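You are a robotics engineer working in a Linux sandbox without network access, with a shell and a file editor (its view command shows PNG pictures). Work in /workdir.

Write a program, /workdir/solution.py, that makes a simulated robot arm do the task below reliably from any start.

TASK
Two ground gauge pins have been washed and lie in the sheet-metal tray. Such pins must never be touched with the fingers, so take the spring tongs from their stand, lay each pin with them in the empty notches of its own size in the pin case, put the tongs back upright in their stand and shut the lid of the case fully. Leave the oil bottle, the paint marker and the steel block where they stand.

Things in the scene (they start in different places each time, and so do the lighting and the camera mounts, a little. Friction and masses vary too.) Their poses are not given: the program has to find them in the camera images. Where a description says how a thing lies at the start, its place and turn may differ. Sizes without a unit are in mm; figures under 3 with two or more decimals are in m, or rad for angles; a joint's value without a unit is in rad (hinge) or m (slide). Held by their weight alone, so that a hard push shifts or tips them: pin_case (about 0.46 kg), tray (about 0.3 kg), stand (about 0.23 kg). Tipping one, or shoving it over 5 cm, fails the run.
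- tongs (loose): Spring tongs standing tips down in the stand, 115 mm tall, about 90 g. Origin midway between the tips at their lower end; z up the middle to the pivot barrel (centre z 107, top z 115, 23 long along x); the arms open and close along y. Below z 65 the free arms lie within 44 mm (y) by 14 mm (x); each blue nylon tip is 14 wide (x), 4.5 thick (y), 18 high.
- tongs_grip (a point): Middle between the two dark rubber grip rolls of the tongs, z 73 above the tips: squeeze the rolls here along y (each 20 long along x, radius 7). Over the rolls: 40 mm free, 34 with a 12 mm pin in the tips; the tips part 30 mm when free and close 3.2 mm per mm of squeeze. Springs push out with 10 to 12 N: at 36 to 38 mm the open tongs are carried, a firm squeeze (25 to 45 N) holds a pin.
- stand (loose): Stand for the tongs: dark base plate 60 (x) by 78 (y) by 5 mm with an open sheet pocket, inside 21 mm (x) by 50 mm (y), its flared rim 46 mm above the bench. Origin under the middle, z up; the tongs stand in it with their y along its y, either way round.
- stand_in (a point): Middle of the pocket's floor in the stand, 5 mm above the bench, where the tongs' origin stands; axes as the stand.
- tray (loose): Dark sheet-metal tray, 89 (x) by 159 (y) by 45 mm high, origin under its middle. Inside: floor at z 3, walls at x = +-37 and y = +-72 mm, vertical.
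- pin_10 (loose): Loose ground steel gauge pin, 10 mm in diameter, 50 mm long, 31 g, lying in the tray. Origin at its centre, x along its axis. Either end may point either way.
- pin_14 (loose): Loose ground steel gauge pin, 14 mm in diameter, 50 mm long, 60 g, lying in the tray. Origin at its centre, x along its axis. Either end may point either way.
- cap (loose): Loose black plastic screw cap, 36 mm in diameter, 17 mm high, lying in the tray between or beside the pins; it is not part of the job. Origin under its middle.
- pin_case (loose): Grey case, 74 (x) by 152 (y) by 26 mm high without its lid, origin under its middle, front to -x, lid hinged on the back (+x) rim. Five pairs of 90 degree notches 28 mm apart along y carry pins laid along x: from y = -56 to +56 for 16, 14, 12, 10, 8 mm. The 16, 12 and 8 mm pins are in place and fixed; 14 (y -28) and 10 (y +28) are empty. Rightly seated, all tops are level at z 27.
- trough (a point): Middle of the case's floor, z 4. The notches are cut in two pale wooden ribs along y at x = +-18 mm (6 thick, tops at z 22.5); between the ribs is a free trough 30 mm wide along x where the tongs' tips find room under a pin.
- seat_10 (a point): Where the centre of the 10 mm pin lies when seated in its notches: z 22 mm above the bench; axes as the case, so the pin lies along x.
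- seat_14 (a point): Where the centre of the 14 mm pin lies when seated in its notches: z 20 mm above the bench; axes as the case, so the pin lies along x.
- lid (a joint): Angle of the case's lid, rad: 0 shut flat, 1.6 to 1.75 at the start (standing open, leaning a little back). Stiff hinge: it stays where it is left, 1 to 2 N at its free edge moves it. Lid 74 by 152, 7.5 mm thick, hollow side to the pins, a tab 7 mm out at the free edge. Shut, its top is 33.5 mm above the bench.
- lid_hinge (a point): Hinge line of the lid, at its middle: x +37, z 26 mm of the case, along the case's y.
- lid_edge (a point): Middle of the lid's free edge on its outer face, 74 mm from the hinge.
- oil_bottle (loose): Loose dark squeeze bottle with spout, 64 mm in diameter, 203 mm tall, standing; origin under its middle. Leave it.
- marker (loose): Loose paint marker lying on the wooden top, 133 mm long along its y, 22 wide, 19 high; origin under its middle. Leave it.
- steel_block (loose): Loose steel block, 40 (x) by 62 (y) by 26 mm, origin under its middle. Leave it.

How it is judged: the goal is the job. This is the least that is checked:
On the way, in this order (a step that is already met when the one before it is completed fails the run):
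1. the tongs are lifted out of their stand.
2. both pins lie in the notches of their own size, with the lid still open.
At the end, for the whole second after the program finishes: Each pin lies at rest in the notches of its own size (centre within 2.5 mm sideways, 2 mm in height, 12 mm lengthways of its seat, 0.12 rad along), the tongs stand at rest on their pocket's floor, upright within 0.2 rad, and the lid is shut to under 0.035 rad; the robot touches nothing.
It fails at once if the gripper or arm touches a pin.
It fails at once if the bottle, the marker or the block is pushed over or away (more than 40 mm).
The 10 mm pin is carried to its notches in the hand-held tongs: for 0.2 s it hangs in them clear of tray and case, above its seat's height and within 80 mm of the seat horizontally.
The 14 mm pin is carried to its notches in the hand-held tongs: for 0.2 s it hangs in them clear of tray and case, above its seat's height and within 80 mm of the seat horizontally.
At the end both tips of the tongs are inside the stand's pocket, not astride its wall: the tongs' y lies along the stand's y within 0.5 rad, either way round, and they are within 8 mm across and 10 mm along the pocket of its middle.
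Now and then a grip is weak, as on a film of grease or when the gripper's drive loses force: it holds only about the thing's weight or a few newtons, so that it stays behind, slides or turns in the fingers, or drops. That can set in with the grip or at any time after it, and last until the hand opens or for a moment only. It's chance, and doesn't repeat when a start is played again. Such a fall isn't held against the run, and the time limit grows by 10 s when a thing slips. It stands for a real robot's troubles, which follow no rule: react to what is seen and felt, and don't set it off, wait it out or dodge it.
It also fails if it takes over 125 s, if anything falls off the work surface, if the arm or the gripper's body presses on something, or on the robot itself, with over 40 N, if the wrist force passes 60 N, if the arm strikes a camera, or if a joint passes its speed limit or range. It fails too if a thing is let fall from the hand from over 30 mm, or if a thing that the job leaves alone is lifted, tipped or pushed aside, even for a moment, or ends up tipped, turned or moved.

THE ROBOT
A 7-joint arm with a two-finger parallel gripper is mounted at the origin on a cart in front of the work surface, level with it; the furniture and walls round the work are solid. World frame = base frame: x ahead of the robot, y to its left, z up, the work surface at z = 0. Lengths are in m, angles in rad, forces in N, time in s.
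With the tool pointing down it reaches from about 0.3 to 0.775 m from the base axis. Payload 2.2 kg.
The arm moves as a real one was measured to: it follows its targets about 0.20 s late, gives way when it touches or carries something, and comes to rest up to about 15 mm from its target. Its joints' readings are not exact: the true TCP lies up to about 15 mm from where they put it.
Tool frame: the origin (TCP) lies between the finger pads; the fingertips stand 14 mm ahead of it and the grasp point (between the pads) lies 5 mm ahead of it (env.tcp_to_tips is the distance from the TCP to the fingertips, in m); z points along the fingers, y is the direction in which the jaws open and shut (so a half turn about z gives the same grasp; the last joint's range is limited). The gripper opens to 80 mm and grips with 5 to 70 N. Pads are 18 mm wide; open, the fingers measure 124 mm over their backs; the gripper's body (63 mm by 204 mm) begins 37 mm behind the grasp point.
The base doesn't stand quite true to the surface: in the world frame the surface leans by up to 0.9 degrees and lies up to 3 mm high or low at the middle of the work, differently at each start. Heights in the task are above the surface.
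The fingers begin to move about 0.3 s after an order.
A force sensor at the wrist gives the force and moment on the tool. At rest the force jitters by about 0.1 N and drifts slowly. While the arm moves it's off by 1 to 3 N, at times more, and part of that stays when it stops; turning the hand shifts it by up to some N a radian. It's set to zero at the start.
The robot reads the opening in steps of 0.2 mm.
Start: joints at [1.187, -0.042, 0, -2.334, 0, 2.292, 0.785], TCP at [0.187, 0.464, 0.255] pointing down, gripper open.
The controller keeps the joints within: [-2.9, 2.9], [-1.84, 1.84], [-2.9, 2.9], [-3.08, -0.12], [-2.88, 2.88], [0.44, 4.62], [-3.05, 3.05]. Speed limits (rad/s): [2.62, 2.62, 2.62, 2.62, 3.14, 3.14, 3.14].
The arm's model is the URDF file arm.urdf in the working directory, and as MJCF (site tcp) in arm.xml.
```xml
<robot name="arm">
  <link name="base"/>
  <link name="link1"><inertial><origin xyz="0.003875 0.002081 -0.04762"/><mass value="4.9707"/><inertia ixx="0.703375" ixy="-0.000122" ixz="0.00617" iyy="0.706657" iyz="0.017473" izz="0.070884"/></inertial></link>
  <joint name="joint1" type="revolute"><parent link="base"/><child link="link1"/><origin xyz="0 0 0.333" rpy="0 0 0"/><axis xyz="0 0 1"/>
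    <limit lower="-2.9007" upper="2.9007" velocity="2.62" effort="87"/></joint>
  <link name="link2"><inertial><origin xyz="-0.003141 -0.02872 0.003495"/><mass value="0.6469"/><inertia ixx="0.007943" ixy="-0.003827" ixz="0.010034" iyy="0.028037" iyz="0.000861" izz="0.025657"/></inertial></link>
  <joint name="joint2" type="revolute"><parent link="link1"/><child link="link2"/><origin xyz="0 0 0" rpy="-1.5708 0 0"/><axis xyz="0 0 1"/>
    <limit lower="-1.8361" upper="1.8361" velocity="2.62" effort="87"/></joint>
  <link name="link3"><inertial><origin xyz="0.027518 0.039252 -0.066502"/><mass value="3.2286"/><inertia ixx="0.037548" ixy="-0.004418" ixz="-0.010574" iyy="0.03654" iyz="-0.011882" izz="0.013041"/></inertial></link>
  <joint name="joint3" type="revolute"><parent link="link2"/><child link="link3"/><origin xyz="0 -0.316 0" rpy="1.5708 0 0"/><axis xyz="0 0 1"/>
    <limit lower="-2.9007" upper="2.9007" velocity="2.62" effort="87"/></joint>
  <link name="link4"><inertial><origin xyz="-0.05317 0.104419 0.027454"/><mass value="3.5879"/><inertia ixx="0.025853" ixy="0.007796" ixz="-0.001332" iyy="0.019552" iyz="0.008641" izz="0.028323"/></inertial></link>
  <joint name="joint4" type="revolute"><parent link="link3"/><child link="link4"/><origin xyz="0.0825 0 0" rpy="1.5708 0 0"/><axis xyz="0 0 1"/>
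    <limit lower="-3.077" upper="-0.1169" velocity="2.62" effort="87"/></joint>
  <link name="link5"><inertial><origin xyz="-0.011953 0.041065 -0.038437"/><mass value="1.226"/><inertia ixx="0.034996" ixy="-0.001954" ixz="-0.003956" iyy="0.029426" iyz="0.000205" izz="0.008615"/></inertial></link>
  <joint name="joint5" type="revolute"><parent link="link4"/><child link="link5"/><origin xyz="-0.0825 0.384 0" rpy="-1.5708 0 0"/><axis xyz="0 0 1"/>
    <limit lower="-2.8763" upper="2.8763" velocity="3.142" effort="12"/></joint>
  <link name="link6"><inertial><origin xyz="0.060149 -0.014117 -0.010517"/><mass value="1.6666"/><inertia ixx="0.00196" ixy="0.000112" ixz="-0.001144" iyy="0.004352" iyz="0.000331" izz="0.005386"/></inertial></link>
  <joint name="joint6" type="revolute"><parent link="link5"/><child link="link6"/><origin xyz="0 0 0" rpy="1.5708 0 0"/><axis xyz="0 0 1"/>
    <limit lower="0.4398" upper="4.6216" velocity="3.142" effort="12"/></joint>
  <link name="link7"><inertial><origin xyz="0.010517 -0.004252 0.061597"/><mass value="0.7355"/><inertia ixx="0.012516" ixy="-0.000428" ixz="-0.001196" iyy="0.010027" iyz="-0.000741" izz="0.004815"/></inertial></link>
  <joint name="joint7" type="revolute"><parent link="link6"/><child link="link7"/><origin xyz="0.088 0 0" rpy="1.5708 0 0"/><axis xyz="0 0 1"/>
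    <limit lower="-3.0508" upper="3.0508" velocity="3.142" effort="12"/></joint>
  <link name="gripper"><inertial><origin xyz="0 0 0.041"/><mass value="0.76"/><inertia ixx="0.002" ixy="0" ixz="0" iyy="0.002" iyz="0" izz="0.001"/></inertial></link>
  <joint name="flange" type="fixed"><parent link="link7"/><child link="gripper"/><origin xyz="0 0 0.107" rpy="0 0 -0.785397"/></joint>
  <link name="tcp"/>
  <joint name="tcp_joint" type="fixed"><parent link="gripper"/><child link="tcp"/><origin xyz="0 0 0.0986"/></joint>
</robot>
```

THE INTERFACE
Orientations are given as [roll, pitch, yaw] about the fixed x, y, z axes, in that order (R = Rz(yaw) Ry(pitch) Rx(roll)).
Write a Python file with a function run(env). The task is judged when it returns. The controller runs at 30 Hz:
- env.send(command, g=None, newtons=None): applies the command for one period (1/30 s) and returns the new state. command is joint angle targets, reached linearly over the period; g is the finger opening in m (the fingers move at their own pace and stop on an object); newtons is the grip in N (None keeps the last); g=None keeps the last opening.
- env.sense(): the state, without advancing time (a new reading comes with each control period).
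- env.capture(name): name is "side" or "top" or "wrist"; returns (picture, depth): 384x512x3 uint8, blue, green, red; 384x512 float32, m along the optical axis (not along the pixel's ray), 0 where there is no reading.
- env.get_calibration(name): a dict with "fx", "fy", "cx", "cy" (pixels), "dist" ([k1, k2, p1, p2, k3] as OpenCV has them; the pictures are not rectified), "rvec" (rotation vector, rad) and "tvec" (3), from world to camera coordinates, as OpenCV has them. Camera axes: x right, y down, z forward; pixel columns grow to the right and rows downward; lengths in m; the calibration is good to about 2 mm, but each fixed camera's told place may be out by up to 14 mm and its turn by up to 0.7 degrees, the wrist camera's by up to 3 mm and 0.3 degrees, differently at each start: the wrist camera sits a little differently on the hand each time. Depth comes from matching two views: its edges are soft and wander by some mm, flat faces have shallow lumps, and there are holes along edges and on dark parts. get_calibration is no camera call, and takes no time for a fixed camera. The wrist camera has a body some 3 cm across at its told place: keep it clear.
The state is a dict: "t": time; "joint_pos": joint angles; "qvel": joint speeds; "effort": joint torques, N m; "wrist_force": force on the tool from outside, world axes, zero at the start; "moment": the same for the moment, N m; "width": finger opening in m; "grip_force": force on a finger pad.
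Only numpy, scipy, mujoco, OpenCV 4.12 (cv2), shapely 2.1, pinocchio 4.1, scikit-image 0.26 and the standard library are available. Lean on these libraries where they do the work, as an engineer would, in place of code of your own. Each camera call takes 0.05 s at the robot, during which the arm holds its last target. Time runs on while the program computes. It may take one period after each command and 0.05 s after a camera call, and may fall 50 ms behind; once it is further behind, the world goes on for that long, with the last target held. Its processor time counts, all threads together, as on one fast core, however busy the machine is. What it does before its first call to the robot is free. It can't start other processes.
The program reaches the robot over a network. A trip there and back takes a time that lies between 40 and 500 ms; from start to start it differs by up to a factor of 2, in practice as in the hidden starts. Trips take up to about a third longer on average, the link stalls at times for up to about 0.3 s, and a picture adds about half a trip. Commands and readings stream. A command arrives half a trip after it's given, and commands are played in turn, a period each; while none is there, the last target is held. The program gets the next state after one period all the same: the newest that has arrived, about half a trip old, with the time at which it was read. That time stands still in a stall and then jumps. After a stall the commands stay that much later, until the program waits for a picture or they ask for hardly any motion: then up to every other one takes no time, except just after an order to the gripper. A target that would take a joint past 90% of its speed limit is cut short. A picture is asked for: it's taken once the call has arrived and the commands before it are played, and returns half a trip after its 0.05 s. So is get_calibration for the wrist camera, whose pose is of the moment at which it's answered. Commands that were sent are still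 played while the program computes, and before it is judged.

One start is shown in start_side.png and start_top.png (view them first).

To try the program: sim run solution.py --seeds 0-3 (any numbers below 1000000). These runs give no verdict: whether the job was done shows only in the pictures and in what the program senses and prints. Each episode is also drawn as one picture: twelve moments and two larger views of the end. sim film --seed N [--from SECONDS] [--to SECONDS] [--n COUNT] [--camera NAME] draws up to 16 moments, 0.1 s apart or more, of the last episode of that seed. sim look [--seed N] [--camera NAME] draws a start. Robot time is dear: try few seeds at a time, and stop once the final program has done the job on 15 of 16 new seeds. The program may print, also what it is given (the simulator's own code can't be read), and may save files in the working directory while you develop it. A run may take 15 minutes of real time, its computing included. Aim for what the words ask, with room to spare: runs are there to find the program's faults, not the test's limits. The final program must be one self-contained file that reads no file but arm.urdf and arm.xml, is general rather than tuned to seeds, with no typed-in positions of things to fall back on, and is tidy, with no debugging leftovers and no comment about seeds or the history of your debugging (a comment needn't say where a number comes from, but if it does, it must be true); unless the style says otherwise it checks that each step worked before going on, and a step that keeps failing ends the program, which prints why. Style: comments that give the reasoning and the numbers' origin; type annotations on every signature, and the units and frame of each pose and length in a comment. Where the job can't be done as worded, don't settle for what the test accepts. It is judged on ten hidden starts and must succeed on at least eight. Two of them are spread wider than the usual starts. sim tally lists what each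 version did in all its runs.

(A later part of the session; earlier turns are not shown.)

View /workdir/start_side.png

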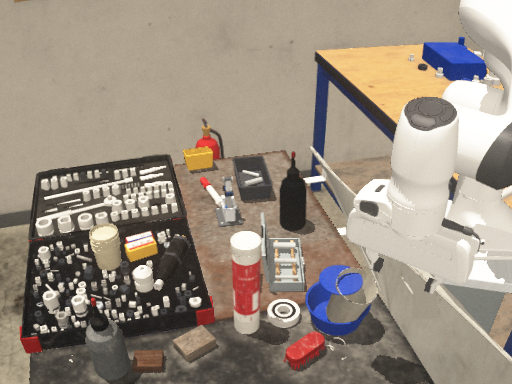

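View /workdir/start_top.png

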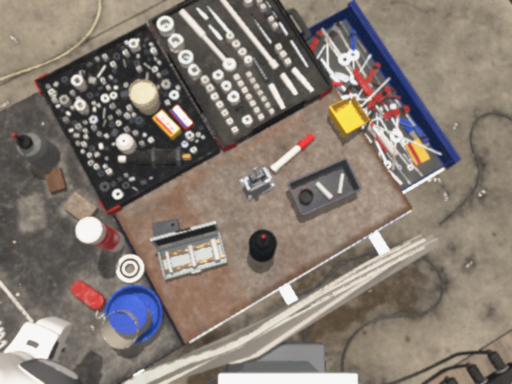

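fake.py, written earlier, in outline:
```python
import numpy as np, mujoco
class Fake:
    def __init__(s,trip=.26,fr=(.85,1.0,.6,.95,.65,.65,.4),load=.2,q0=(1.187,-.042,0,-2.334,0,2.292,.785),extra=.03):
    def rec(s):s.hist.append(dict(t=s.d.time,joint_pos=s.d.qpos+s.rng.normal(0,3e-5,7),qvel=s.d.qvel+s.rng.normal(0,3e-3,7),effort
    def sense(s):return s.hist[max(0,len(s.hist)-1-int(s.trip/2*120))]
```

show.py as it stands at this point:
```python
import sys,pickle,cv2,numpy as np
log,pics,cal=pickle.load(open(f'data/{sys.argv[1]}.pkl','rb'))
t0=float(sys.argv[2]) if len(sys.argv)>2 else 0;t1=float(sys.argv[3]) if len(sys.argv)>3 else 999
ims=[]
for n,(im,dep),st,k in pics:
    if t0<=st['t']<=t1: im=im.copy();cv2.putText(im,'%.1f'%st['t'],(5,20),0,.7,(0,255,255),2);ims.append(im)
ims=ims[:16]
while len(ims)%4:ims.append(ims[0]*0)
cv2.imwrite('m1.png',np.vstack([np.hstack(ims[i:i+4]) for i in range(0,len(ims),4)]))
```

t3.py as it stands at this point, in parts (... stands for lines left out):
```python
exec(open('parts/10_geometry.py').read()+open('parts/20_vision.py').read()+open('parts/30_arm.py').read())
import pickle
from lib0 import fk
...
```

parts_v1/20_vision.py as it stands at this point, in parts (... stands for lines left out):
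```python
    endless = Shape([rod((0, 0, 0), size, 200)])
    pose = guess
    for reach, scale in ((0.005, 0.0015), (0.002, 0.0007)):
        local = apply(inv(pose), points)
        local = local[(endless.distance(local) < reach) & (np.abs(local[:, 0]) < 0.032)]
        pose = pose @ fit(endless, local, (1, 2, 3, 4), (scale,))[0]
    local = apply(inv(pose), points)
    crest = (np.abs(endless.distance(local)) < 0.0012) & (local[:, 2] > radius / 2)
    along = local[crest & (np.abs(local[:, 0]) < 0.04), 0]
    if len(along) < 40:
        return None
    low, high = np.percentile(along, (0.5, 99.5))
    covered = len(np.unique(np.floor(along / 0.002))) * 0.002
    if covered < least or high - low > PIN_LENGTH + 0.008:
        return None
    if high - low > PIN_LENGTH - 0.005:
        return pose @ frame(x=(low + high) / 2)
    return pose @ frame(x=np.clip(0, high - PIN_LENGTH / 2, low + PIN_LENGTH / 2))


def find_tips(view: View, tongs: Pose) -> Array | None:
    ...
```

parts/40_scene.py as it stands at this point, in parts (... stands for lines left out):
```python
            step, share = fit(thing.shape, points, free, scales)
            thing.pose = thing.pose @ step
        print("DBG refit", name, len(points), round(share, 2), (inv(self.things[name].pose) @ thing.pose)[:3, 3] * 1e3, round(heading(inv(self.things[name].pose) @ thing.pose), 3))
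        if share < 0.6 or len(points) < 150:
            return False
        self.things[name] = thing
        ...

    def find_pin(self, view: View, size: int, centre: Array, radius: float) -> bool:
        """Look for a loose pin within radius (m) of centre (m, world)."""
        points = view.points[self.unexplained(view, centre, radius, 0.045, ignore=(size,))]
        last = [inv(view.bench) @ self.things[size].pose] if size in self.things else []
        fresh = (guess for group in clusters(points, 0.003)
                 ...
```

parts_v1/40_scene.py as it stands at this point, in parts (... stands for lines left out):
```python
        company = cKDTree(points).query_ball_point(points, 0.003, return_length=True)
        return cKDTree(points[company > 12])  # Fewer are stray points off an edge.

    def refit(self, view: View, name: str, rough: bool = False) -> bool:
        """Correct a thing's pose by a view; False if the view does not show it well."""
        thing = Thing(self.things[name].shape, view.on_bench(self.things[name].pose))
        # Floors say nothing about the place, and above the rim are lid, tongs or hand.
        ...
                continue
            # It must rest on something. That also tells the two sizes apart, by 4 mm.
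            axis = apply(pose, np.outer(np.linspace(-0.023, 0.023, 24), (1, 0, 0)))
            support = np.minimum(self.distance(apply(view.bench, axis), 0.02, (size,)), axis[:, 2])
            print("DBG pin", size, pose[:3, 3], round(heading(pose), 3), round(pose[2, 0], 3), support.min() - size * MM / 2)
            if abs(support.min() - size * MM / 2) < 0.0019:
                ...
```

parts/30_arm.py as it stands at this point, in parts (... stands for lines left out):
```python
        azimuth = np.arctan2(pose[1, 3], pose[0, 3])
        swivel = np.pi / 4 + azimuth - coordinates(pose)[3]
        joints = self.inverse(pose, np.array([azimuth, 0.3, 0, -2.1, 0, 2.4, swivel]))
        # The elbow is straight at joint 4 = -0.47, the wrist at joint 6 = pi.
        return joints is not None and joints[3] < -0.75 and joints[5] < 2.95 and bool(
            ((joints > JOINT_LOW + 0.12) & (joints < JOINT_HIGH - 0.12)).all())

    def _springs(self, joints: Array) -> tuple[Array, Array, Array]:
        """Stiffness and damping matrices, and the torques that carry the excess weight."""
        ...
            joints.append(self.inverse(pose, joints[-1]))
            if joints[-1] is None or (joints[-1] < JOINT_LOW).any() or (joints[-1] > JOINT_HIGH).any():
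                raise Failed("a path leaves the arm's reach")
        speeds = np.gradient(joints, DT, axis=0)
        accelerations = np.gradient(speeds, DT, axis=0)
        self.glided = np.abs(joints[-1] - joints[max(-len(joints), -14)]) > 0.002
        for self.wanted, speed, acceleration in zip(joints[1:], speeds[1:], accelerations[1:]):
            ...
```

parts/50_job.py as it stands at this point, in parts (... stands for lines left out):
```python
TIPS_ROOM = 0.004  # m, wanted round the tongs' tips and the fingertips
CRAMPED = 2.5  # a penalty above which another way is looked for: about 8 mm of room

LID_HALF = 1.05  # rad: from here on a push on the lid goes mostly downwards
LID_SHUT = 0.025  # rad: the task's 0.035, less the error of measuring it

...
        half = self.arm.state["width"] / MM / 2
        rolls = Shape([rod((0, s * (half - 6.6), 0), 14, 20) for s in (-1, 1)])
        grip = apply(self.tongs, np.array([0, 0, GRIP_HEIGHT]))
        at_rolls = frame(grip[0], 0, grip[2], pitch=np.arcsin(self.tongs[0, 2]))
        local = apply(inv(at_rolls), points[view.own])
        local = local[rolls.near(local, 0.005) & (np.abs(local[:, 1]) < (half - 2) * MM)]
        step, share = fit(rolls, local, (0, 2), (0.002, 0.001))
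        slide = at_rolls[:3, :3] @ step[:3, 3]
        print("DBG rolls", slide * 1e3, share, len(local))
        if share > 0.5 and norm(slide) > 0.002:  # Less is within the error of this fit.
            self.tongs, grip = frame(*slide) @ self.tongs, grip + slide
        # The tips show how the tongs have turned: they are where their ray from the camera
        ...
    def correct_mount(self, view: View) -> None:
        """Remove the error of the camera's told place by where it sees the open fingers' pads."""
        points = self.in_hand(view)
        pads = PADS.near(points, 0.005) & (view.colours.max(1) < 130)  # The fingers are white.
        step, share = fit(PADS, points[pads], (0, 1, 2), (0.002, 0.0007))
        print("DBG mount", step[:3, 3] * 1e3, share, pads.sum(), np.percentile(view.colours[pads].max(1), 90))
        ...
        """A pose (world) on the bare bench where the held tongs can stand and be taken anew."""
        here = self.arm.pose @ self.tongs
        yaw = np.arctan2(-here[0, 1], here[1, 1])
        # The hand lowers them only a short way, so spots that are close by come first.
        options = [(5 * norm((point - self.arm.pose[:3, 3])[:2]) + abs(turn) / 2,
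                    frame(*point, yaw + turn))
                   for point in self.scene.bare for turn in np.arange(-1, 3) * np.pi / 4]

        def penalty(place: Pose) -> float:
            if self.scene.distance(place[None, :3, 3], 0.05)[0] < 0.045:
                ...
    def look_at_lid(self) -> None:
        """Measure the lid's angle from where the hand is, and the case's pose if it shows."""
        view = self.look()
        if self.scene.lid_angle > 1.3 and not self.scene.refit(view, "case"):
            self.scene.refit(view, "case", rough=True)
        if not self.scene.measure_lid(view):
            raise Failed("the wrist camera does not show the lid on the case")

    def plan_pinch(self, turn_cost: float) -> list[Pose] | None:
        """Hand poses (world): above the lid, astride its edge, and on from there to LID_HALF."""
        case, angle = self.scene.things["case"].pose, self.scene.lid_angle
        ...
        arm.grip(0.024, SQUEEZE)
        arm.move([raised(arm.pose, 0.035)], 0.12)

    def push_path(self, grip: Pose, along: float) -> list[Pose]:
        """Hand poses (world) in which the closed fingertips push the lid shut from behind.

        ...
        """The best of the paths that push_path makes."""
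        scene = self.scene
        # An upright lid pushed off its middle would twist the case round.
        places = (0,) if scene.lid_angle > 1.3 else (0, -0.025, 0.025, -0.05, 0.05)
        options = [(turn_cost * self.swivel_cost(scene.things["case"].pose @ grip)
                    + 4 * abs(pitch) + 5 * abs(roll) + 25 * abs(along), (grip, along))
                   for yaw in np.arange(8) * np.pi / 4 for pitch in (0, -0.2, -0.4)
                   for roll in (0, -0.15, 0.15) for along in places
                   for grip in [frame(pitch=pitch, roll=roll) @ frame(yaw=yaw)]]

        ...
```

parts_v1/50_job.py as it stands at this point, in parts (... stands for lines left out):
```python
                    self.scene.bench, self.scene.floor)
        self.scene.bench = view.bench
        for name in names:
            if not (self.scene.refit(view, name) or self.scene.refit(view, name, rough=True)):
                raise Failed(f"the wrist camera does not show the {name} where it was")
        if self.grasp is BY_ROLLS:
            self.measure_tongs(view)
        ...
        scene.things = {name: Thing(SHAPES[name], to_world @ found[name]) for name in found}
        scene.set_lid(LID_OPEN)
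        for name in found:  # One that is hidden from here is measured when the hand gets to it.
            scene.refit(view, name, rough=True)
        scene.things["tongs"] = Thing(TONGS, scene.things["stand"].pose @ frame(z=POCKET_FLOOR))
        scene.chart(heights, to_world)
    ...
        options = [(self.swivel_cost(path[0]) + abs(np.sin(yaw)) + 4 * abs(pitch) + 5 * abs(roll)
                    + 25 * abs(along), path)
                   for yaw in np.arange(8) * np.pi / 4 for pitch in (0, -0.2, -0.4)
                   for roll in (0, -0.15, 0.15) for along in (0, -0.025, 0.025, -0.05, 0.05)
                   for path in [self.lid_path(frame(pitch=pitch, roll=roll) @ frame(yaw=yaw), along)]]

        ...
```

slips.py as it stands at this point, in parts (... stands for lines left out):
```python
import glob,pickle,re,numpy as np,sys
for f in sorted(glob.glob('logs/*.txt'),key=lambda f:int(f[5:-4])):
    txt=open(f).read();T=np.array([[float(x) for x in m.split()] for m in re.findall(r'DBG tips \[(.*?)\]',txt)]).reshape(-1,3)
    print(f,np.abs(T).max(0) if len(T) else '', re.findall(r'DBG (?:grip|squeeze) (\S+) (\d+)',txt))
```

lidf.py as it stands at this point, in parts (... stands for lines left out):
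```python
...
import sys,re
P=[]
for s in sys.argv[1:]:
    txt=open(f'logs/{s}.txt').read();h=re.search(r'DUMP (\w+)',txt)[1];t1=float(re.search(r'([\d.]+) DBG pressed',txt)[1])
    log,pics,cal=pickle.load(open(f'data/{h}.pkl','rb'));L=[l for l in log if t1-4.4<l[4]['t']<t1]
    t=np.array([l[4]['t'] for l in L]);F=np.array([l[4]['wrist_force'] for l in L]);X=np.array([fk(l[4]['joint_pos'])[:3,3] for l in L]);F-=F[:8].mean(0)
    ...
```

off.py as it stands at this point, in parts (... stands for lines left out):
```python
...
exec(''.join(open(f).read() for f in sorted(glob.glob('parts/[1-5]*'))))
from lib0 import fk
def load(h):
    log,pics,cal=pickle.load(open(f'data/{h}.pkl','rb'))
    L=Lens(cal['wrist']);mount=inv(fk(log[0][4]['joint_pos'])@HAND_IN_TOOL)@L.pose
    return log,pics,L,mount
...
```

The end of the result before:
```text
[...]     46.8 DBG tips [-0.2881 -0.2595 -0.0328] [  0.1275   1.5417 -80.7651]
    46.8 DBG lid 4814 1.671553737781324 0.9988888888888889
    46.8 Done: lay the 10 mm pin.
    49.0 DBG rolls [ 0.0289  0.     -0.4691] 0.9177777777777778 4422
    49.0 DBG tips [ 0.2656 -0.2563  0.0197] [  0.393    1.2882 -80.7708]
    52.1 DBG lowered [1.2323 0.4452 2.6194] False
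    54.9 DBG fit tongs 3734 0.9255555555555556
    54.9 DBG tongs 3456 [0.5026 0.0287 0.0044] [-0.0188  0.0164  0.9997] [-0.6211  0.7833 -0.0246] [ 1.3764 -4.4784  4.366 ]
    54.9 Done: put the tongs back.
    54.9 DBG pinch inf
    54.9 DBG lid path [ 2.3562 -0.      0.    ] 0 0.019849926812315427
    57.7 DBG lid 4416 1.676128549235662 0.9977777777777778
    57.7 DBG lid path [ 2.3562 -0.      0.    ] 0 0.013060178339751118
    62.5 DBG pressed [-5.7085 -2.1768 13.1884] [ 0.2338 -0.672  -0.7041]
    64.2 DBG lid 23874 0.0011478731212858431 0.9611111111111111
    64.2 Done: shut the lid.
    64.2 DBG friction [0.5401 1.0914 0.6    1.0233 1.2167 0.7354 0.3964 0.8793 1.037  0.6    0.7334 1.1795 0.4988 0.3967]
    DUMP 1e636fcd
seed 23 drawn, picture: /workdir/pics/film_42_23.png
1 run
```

```bash
cd /workdir; sed -n '/ 23.8/,/ 33.8 DBG pick/p' logs/4.txt | grep -E "pin|refit"; echo;  sed -n '/ 13.4/,/ 32.2 DBG pick/p' logs/23.txt | grep -E "pin|refit tray"
cat > t5.py <<'E'
exec(open('off.py').read())
from fake import Fake
a=Arm(Fake())
for r,z in((.42,.11),(.5,.11),(.6,.11)):
  for p in (0,-.2,-.3,-.4,-.5,-.6,-.8,-1):
    q=a.inverse(frame(r,0,z,0.0,p),np.array([0,.3,0,-2.1,0,2.4,.78]));J=a._jacobian(a.forward(q)[:3,3].copy())[:,MOVING];J[:3]/=.3
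    print(r,p,q[[1,3,5]].round(2),np.linalg.svd(J)[1][-1].round(3),np.linalg.det(J).round(2))
E
python t5.py; python show.py d0e44d77 23 36
```

View /workdir/m1.png

```text
    23.8 DBG refit tray 9667 1.0 [ 1.7389  2.9391 -2.4584] 0.016
    23.8 DBG pin 10 [ 0.5206 -0.0927  0.0119] 0.274 0.004 0.0038012460619211196
    23.8 DBG pin 10 [ 0.5206 -0.0941  0.0094] 0.24 -0.087 -0.0006286232918500901
    23.8 DBG pin 14 [ 0.528  -0.0907  0.0099] 0.274 -0.007 -0.01101697028428316
    23.8 DBG pin 14 [ 0.5544 -0.1399 -0.    ] 2.324 -0.003 -0.007073855553950309
    23.8 DBG pin 14 [ 0.5727 -0.1653  0.0054] 0.632 -0.0 -0.004599272057414055
    25.6 DBG refit case 2484 0.95 [-0.0007  2.1484 -2.4813] 0.003
    25.6 DBG refit tray 6419 1.0 [-0.0496 -0.5521  0.0842] -0.007
    25.6 DBG refit stand 1108 1.0 [-2.141  -2.1247 -1.3913] 0.019
    25.6 DBG pin 14 [ 0.4409 -0.277   0.0259] 1.915 0.061 0.013000000000000001
    25.6 DBG pin 14 [ 0.4662 -0.3123  0.019 ] 1.889 0.265 0.005878258175464365
    25.6 DBG pin 14 [ 0.5297 -0.0903  0.01  ] 0.311 -0.033 -0.011615752957761287
    25.6 DBG pin 14 [ 0.5446 -0.1287 -0.0001] 0.925 -0.034 -0.007913467293637006
    25.6 DBG pin 14 [ 0.5557 -0.1394 -0.0002] 2.462 0.013 -0.00752007103440437
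    25.6 DBG pin 14 [ 0.5728 -0.1654  0.0055] 0.63 -0.003 -0.004540445765480399
    27.6 DBG refit case 163 0.92 [-3.574   6.5007  2.3748] 0.081
    27.6 DBG refit tray 7293 0.86 [3.4237 0.0694 1.8999] 0.008
    27.6 DBG refit stand 1924 0.99 [2.781  2.0327 3.0265] -0.015
    27.6 DBG pin 14 [ 0.5182 -0.0914  0.0097] 0.295 0.002 -0.009794204745441674
    27.6 DBG pin 14 [ 0.5433 -0.1328 -0.    ] 2.647 -0.019 -0.007476078964010869
    27.6 DBG pin 14 [0.666  0.1959 0.0387] 2.103 -0.038 0.013000000000000001
    27.6 DBG pin 14 [0.6616 0.1895 0.0205] 2.334 0.05 0.01234661878096302
    27.6 DBG pin 14 [0.6634 0.2013 0.0192] 2.073 0.074 0.010501909052613004
    29.8 DBG refit case 8360 0.92 [ 3.4987 -3.3358  1.3627] -0.073
    29.8 DBG refit tray 2649 0.99 [1.1357 6.1475 0.0568] 0.014
    29.8 DBG refit stand 0 0.0 [-0.0051 -0.0046  1.1465] -0.0
    29.8 DBG pin 14 [ 0.3486 -0.08    0.0354] 2.318 0.019 0.013000000000000001
    29.8 DBG pin 14 [ 0.3332 -0.0475  0.0213] 2.292 -0.107 0.011788171380641699
    29.8 DBG pin 14 [ 0.3302 -0.0429  0.0318] 1.741 -0.045 0.013000000000000001
    29.8 DBG pin 14 [ 0.5216 -0.089   0.0097] 0.229 -0.009 -0.007091947615146637
    29.8 Trouble while trying to lay the 14 mm pin: the 14 mm pin is nowhere to be seen.
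    32.1 DBG refit tray 15260 1.0 [-2.4944 -5.1702 -1.4955] -0.02
    32.1 DBG pin 10 [ 0.5215 -0.0919  0.0119] 0.284 0.001 0.0038439155369997023
    32.1 DBG pin 10 [ 0.5215 -0.0919  0.0119] 0.285 0.001 0.0038453469797968863
    32.1 Trouble while trying to lay the 10 mm pin: the 10 mm pin is no longer where it was.
    33.8 DBG refit case 2455 0.95 [ 0.4645 -3.5081 -3.7381] -0.013
    33.8 DBG refit tray 6312 1.0 [-1.9278 -0.3109 -0.4355] 0.001
    33.8 DBG refit stand 1161 1.0 [-3.6444 -2.111  -3.0469] 0.045
    33.8 DBG pin 14 [ 0.4587 -0.3028  0.0197] 2.074 0.154 0.009134608792125038
    33.8 DBG pin 14 [ 0.5251 -0.0914  0.0099] 0.306 -0.01 -0.00033108402788639083

    13.4 DBG refit tray 9663 0.99 [ 2.6641  3.9873 -2.6689] -0.004
    13.4 DBG pin 10 [ 0.6109 -0.0254  0.0077] 1.242 0.002 -0.00032681703567504893
    13.4 DBG pin 14 [ 0.6408 -0.0417  0.0098] 1.114 0.002 -0.0002226464152336122
    15.2 DBG refit tray 12817 1.0 [ 0.6729  0.1709 -0.364 ] 0.01
    15.2 DBG pin 14 [ 0.6413 -0.0395  0.0099] 1.079 0.007 -0.0014150540977716447
    17.8 DBG at pin [-0.05    0.0244  6.0383]
    27.6 DBG pin 14 [0.42   0.1523 0.02  ] 0.265 0.005 -0.0002505157776176931
    27.6 Done: lay the 14 mm pin.
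    30.1 DBG refit tray 11293 1.0 [0.6649 0.1354 0.7507] -0.003
    30.1 Trouble while trying to lay the 10 mm pin: the 10 mm pin is no longer where it was.
    32.2 DBG refit tray 8214 1.0 [-0.7566 -0.738  -0.0088] -0.005
    32.2 DBG pin 10 [ 0.6107 -0.0258  0.0077] 1.242 -0.001 -0.0003307323157787324
0.42 0 [ 0.09 -2.66  2.76] 0.27 -0.61
0.42 -0.2 [ 0.08 -2.78  3.07] 0.083 -0.16
0.42 -0.3 [ 0.1  -2.83  3.23] 0.012 0.02
0.42 -0.4 [ 0.14 -2.87  3.41] 0.104 0.18
0.42 -0.5 [ 0.19 -2.9   3.59] 0.188 0.31
0.42 -0.6 [ 0.26 -2.91  3.78] 0.258 0.43
0.42 -0.8 [ 0.44 -2.91  4.15] 0.345 0.6
0.42 -1 [ 0.65 -2.85  4.5 ] 0.37 0.74
0.5 0 [ 0.26 -2.4   2.66] 0.328 -1.03
0.5 -0.2 [ 0.24 -2.53  2.96] 0.144 -0.41
0.5 -0.3 [ 0.25 -2.58  3.12] 0.05 -0.14
0.5 -0.4 [ 0.27 -2.62  3.29] 0.042 0.11
0.5 -0.5 [ 0.3  -2.66  3.46] 0.129 0.33
0.5 -0.6 [ 0.35 -2.68  3.63] 0.21 0.51
0.5 -0.8 [ 0.48 -2.69  3.97] 0.337 0.82
0.5 -1 [ 0.63 -2.65  4.29] 0.41 1.04
0.6 0 [ 0.48 -2.03  2.51] 0.416 -1.69
0.6 -0.2 [ 0.44 -2.18  2.81] 0.234 -0.92
0.6 -0.3 [ 0.43 -2.24  2.97] 0.142 -0.55
0.6 -0.4 [ 0.44 -2.29  3.13] 0.05 -0.19
0.6 -0.5 [ 0.46 -2.33  3.29] 0.039 0.14
0.6 -0.6 [ 0.49 -2.36  3.45] 0.124 0.44
0.6 -0.8 [ 0.58 -2.39  3.76] 0.274 0.94
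0.6 -1 [ 0.69 -2.36  4.06] 0.387 1.32
```

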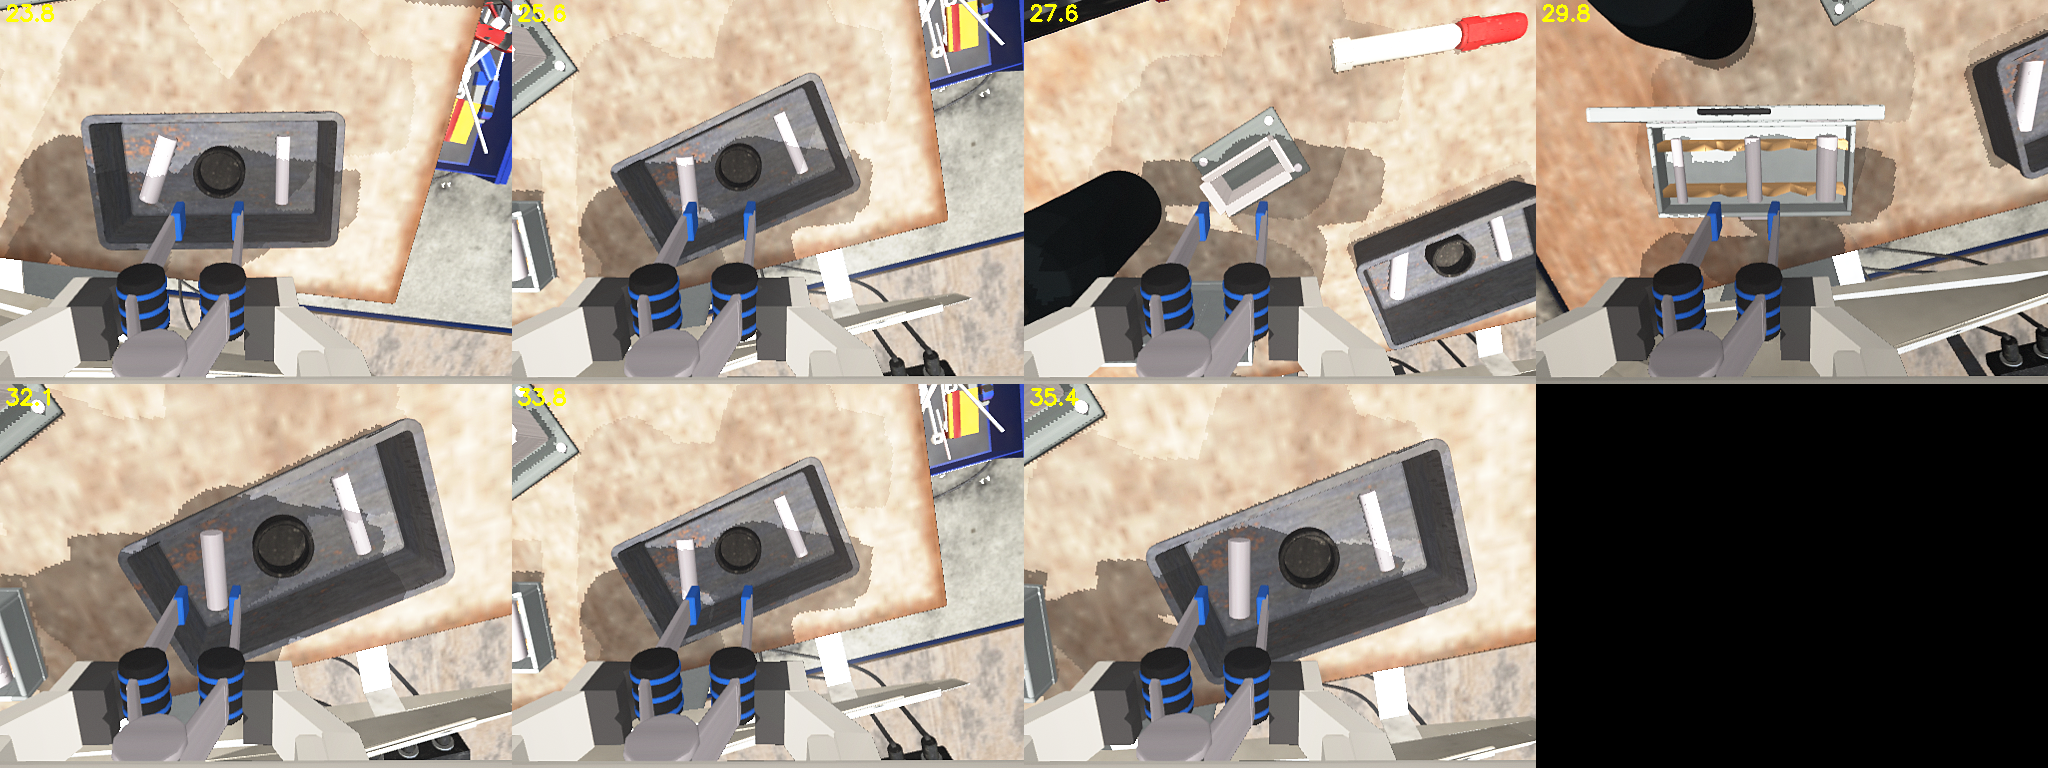

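```bash
cd /workdir; python - <<'E'
def rep(f,*pairs):
    s=open(f).read()
    for a,b in pairs:
        assert a in s,a
        s=s.replace(a,b)
    open(f,'w').write(s)
s=open('parts/20_vision.py').read()
a=s.index("    local = apply(inv(pose), points)\n    crest");b=s.index("    if high - low > PIN_LENGTH - 0.005")
s=s[:a]+'''    local = apply(inv(pose), points)
    local = local[(local[:, 2] > radius / 2) & (np.abs(local[:, 1]) < radius * 0.8)]
    off = np.abs(endless.distance(local))
    along = np.sort(local[off < 0.0012, 0])
    # The pin is the longest unbroken stretch of crest; the rest belongs to its neighbours.
    stretches = np.split(along, np.flatnonzero(np.diff(along) > 0.0025) + 1)
    along = max(stretches, key=lambda stretch: np.sum(np.abs(stretch) < 0.03))
    if len(along) < 40:
        return None
    low, high = np.percentile(along, (0.5, 99.5))
    over = (local[:, 0] > low) & (local[:, 0] < high) & (off < 0.008)
    if not least < high - low < PIN_LENGTH + 0.008 or len(along) < 0.8 * over.sum():
        return None
'''+s[b:]
open('parts/20_vision.py','w').write(s)
rep('parts/40_scene.py',
("0.045, ignore=(size,))]","0.045, ignore=tuple(PINS))]"),
("support = np.minimum(self.distance(apply(view.bench, axis), 0.02, (size,)), axis[:, 2])","support = np.minimum(self.distance(apply(view.bench, axis), 0.02, tuple(PINS)),\n                                 axis[:, 2])"),
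("def refit(self, view: View, name: str, rough: bool = False) -> bool:","def refit(self, view: View, name: str, rough: bool = False, least: int = 800) -> bool:"),
("if the view does not show it well.","if fewer than least points show it, or badly."),
("if share < 0.6 or len(points) < 150:","if share < 0.6 or len(points) < least:"))
rep('parts/30_arm.py',
('''        # The elbow is straight at joint 4 = -0.47, the wrist at joint 6 = pi.
        return joints is not None and joints[3] < -0.75 and joints[5] < 2.95 and bool(
            ((joints > JOINT_LOW + 0.12) & (joints < JOINT_HIGH - 0.12)).all())
''','''        if joints is None or ((joints < JOINT_LOW + 0.12) | (joints > JOINT_HIGH - 0.12)).any():
            return False
        # Lengths are divided by 0.3 m, a link's length. The least singular value is then 0.3 to
        # 0.4 with the hand pointing down, and the determinant changes sign at a singularity.
        jacobian = self._jacobian(pose[:3, 3].copy())[:, MOVING] / np.repeat([[0.3], [1]], 3, 0)
        return bool(np.linalg.det(jacobian) < 0 and np.linalg.svd(jacobian)[1][-1] > 0.13)
'''),
('''        speeds = np.gradient(joints, DT, axis=0)
''','''        # With the hand aslant the wrist may have to turn fast; 2 rad/s is well under any limit.
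        stretch = max(np.abs(np.diff(joints, axis=0)).max() / DT / 2, 1)
        joints = ndimage.zoom(np.array(joints), (stretch, 1), order=1, mode="nearest")
        speeds = np.gradient(joints, DT, axis=0)
'''))
s=open('parts/50_job.py').read()
a=s.index("    def plan_pinch");b=s.index("    def push_path")
s=s[:a]+'''    def pinch_path(self, side: int, along: float, twist: float, end: float) -> list[Pose]:
        """Hand poses (world): above the lid, astride its edge, round with it to the angle end,
        and off it again.

        side (+-1) is the way round of the hand, along (m) its place along the hinge and twist
        (rad) its lean along the hinge, which keeps the wrist out of its singularity.
        """
        # The pads' middles are 66 mm from the hinge. That shrinks by 1.5 mm on the way, so
        # that an error does not lift the case.
        path = [self.scene.things["case"].pose @ lid_pose(angle)
                @ frame(-radius, along, LID_TOP / 2, pitch=-np.pi / 2) @ frame(roll=twist)
                @ frame(z=-PAD_MIDDLE, yaw=side * np.pi / 2)
                for angle, radius in np.linspace((self.scene.lid_angle, 0.066), (end, 0.0645), 5)]
        return [raised(path[0], 0.045), *path, raised(path[-1], 0.035)]

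    def tip_lid_forward(self) -> None:
        """Pinch the upright lid and turn it well past the vertical, if there is room to.

        A push on the upright lid takes about as much force as slides the case on the bench.
        Turning it between the fingers puts only a moment on the case.
        """
        arm = self.arm
        # The places along the hinge leave out the tab.
        options = [(self.swivel_cost(self.scene.things["case"].pose @ frame(yaw=side * np.pi / 2))
                    + 10 * abs(along) + abs(twist) + 4 * end, (side, along, twist, end))
                   for side in (-1, 1) for along in (-0.06, -0.045, -0.032, 0.032, 0.045, 0.06)
                   for twist in (0, -0.2, 0.2, -0.4, 0.4) for end in (1.1, 1.25)]
        choice, pen = cheapest(options, lambda choice: self.hand_penalty(
            self.pinch_path(*choice)[::-1], 0.03, ("lid",)))
        print("DBG pinch", choice, pen)
        if choice is None:
            return
        arm.opening = 0.03
        self.travel(self.pinch_path(*choice)[0])
        self.look_at_lid()
        path = self.pinch_path(*choice)
        self.lower(raised(path[1], 0.03), path[1], np.zeros(3), 0.002)
        arm.grip(0.0, 50.0)
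        print("DBG pinched", arm.state["width"], arm.state["grip_force"])
        before = arm.state["wrist_force"].copy()
        if arm.state["width"] > 0.002:
            arm.move(path[2:-1], 0.04, stop=lambda: norm(arm.state["wrist_force"] - before) > 15)
            arm.finish(free=False)
            self.scene.set_lid(choice[-1])
        print("DBG turned", arm.state["width"], arm.state["wrist_force"] - before)
        arm.grip(0.024, SQUEEZE)
        arm.move([raised(arm.pose, 0.035)], 0.12)

'''+s[b:]
open('parts/50_job.py','w').write(s)
rep('parts/50_job.py',
("LID_HALF = 1.05  # rad: from here on a push on the lid goes mostly downwards","LID_STEEP = 1.4  # rad: below this a push on the lid presses the case down more than along"),
("lid_angle > 1.3","lid_angle > LID_STEEP"),
('''        places = (0,) if scene.lid_angle > LID_STEEP else (0, -0.025, 0.025, -0.05, 0.05)
''','''        off_middle = 150 if scene.lid_angle > LID_STEEP else 40  # cost per m
'''),("+ 25 * abs(along), (grip","+ off_middle * abs(along), (grip"),("for along in places","for along in (0, -0.025, 0.025, -0.05, 0.05)"),
("scene.refit(view, name, rough=True)\n        scene.things","scene.refit(view, name, rough=True, least=150)\n        scene.things"),
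("pads = PADS.near(points, 0.005) & (view.colours.max(1) < 130)  # The fingers are white.","pads = PADS.near(points, 0.006) & (np.abs(points[:, 1]) < 0.046)  # Beyond are the fingers."),
('''        at_rolls = frame(grip[0], 0, grip[2], pitch=np.arcsin(self.tongs[0, 2]))
''','''        # The fit puts rolls that have not slid 1 mm further along x and 1.5 mm higher.
        at_rolls = frame(grip[0] + 0.001, 0, grip[2] + 0.0015, pitch=np.arcsin(self.tongs[0, 2]))
'''),("norm(slide) > 0.002:","norm(slide) > 0.0015:"),
('''        # The hand lowers them only a short way, so spots that are close by come first.
        options = [(5 * norm((point - self.arm.pose[:3, 3])[:2]) + abs(turn) / 2,
                    frame(*point, yaw + turn))
                   for point in self.scene.bare for turn in np.arange(-1, 3) * np.pi / 4]
''','''        bare, stand = self.scene.bare, self.scene.things["stand"].pose[:3, 3]
        ways = norm((bare - here[:3, 3])[:, :2], axis=1) + norm(bare - stand, axis=1) / 2
        options = [(5 * ways[k] + abs(turn) / 2, frame(*bare[k], yaw + turn))
                   for k in np.argsort(ways)[:150] for turn in np.arange(-1, 3) * np.pi / 4]
'''))
E
cat > t6.py <<'E'
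exec(open('off.py').read())
import re,io,contextlib
print0=print
def print(*a):pass
# replay the pin finder on every recorded tray view
for f in sorted(glob.glob('logs/*.txt')):
    txt=open(f).read();h=re.search(r'DUMP (\w+)',txt)[1];corr=[float(x) for x in re.search(r'mount \[(.*?)\]',txt)[1].split()]
    log,pics,L,mount=load(h);cal=pickle.load(open(f'data/{h}.pkl','rb'))[2];Lt=Lens(cal['top']);top=View(*pics[0][1],Lt,Lt.pose);H=fill_holes(height_map(top.points[top.points[:,2]<.28]));found=find_things(H)
    sc=Scene();out=[]
    for n,a,st,k in pics[1:]:
        P=fk(st['joint_pos'])@HAND_IN_TOOL;v=View(*a,L,P@frame(*-np.array(corr)*1e-3)@mount,sc.bench,sc.floor);sc.bench=v.bench
        if not sc.things:
            tw=v.bench@frame(*map_shift(H,height_map(v.points)));sc.things={n:Thing(SHAPES[n],tw@found[n]) for n in found}
            for n in found:sc.refit(v,n,True,150)
            p=apply(inv(P)@v.bench,v.points);pads = PADS.near(p, 0.006) & (np.abs(p[:, 1]) < 0.046);s_,sh=fit(PADS,p[pads],(0,1,2),(.002,.0007));out.append(f'{(s_[:3,3]*1e3).round(1)} {sh:.2f}')
        elif norm((P-sc.things['tray'].pose)[:2,3])<.07:
            sc.refit(v,'tray');r=''
            for size in (10,14):
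                sc.things.pop(size,None)
                if sc.find_pin(v,size,sc.things['tray'].pose[:3,3],.085):r+=f' {size}:{(inv(sc.things["tray"].pose)@sc.things[size].pose)[:3,3]*1e3}'
            out.append(f"   {st['t']:.1f}{r}")
    print0(f,*out,sep='\n')
E
python t6.py 2>&1 | sed -E 's/([0-9]\.[0-9])[0-9]+/\1/g'
```

```text
Traceback (most recent call last):
  File "/workdir/t6.py", line 11, in <module>
    P=fk(st['joint_pos'])@HAND_IN_TOOL;v=View(*a,L,P@frame(*-np.array(corr)*1e-3)@mount,sc.bench,sc.floor);sc.bench=v.bench
                                         ~~~~^^^^^^^^^^^^^^^^^^^^^^^^^^^^^^^^^^^^^^^^^^^^^^^^^^^^^^^^^^^^^
  File "<string>", line 250, in __init__
  File "<string>", line 261, in _level
Failed: the bench is not in the picture
```

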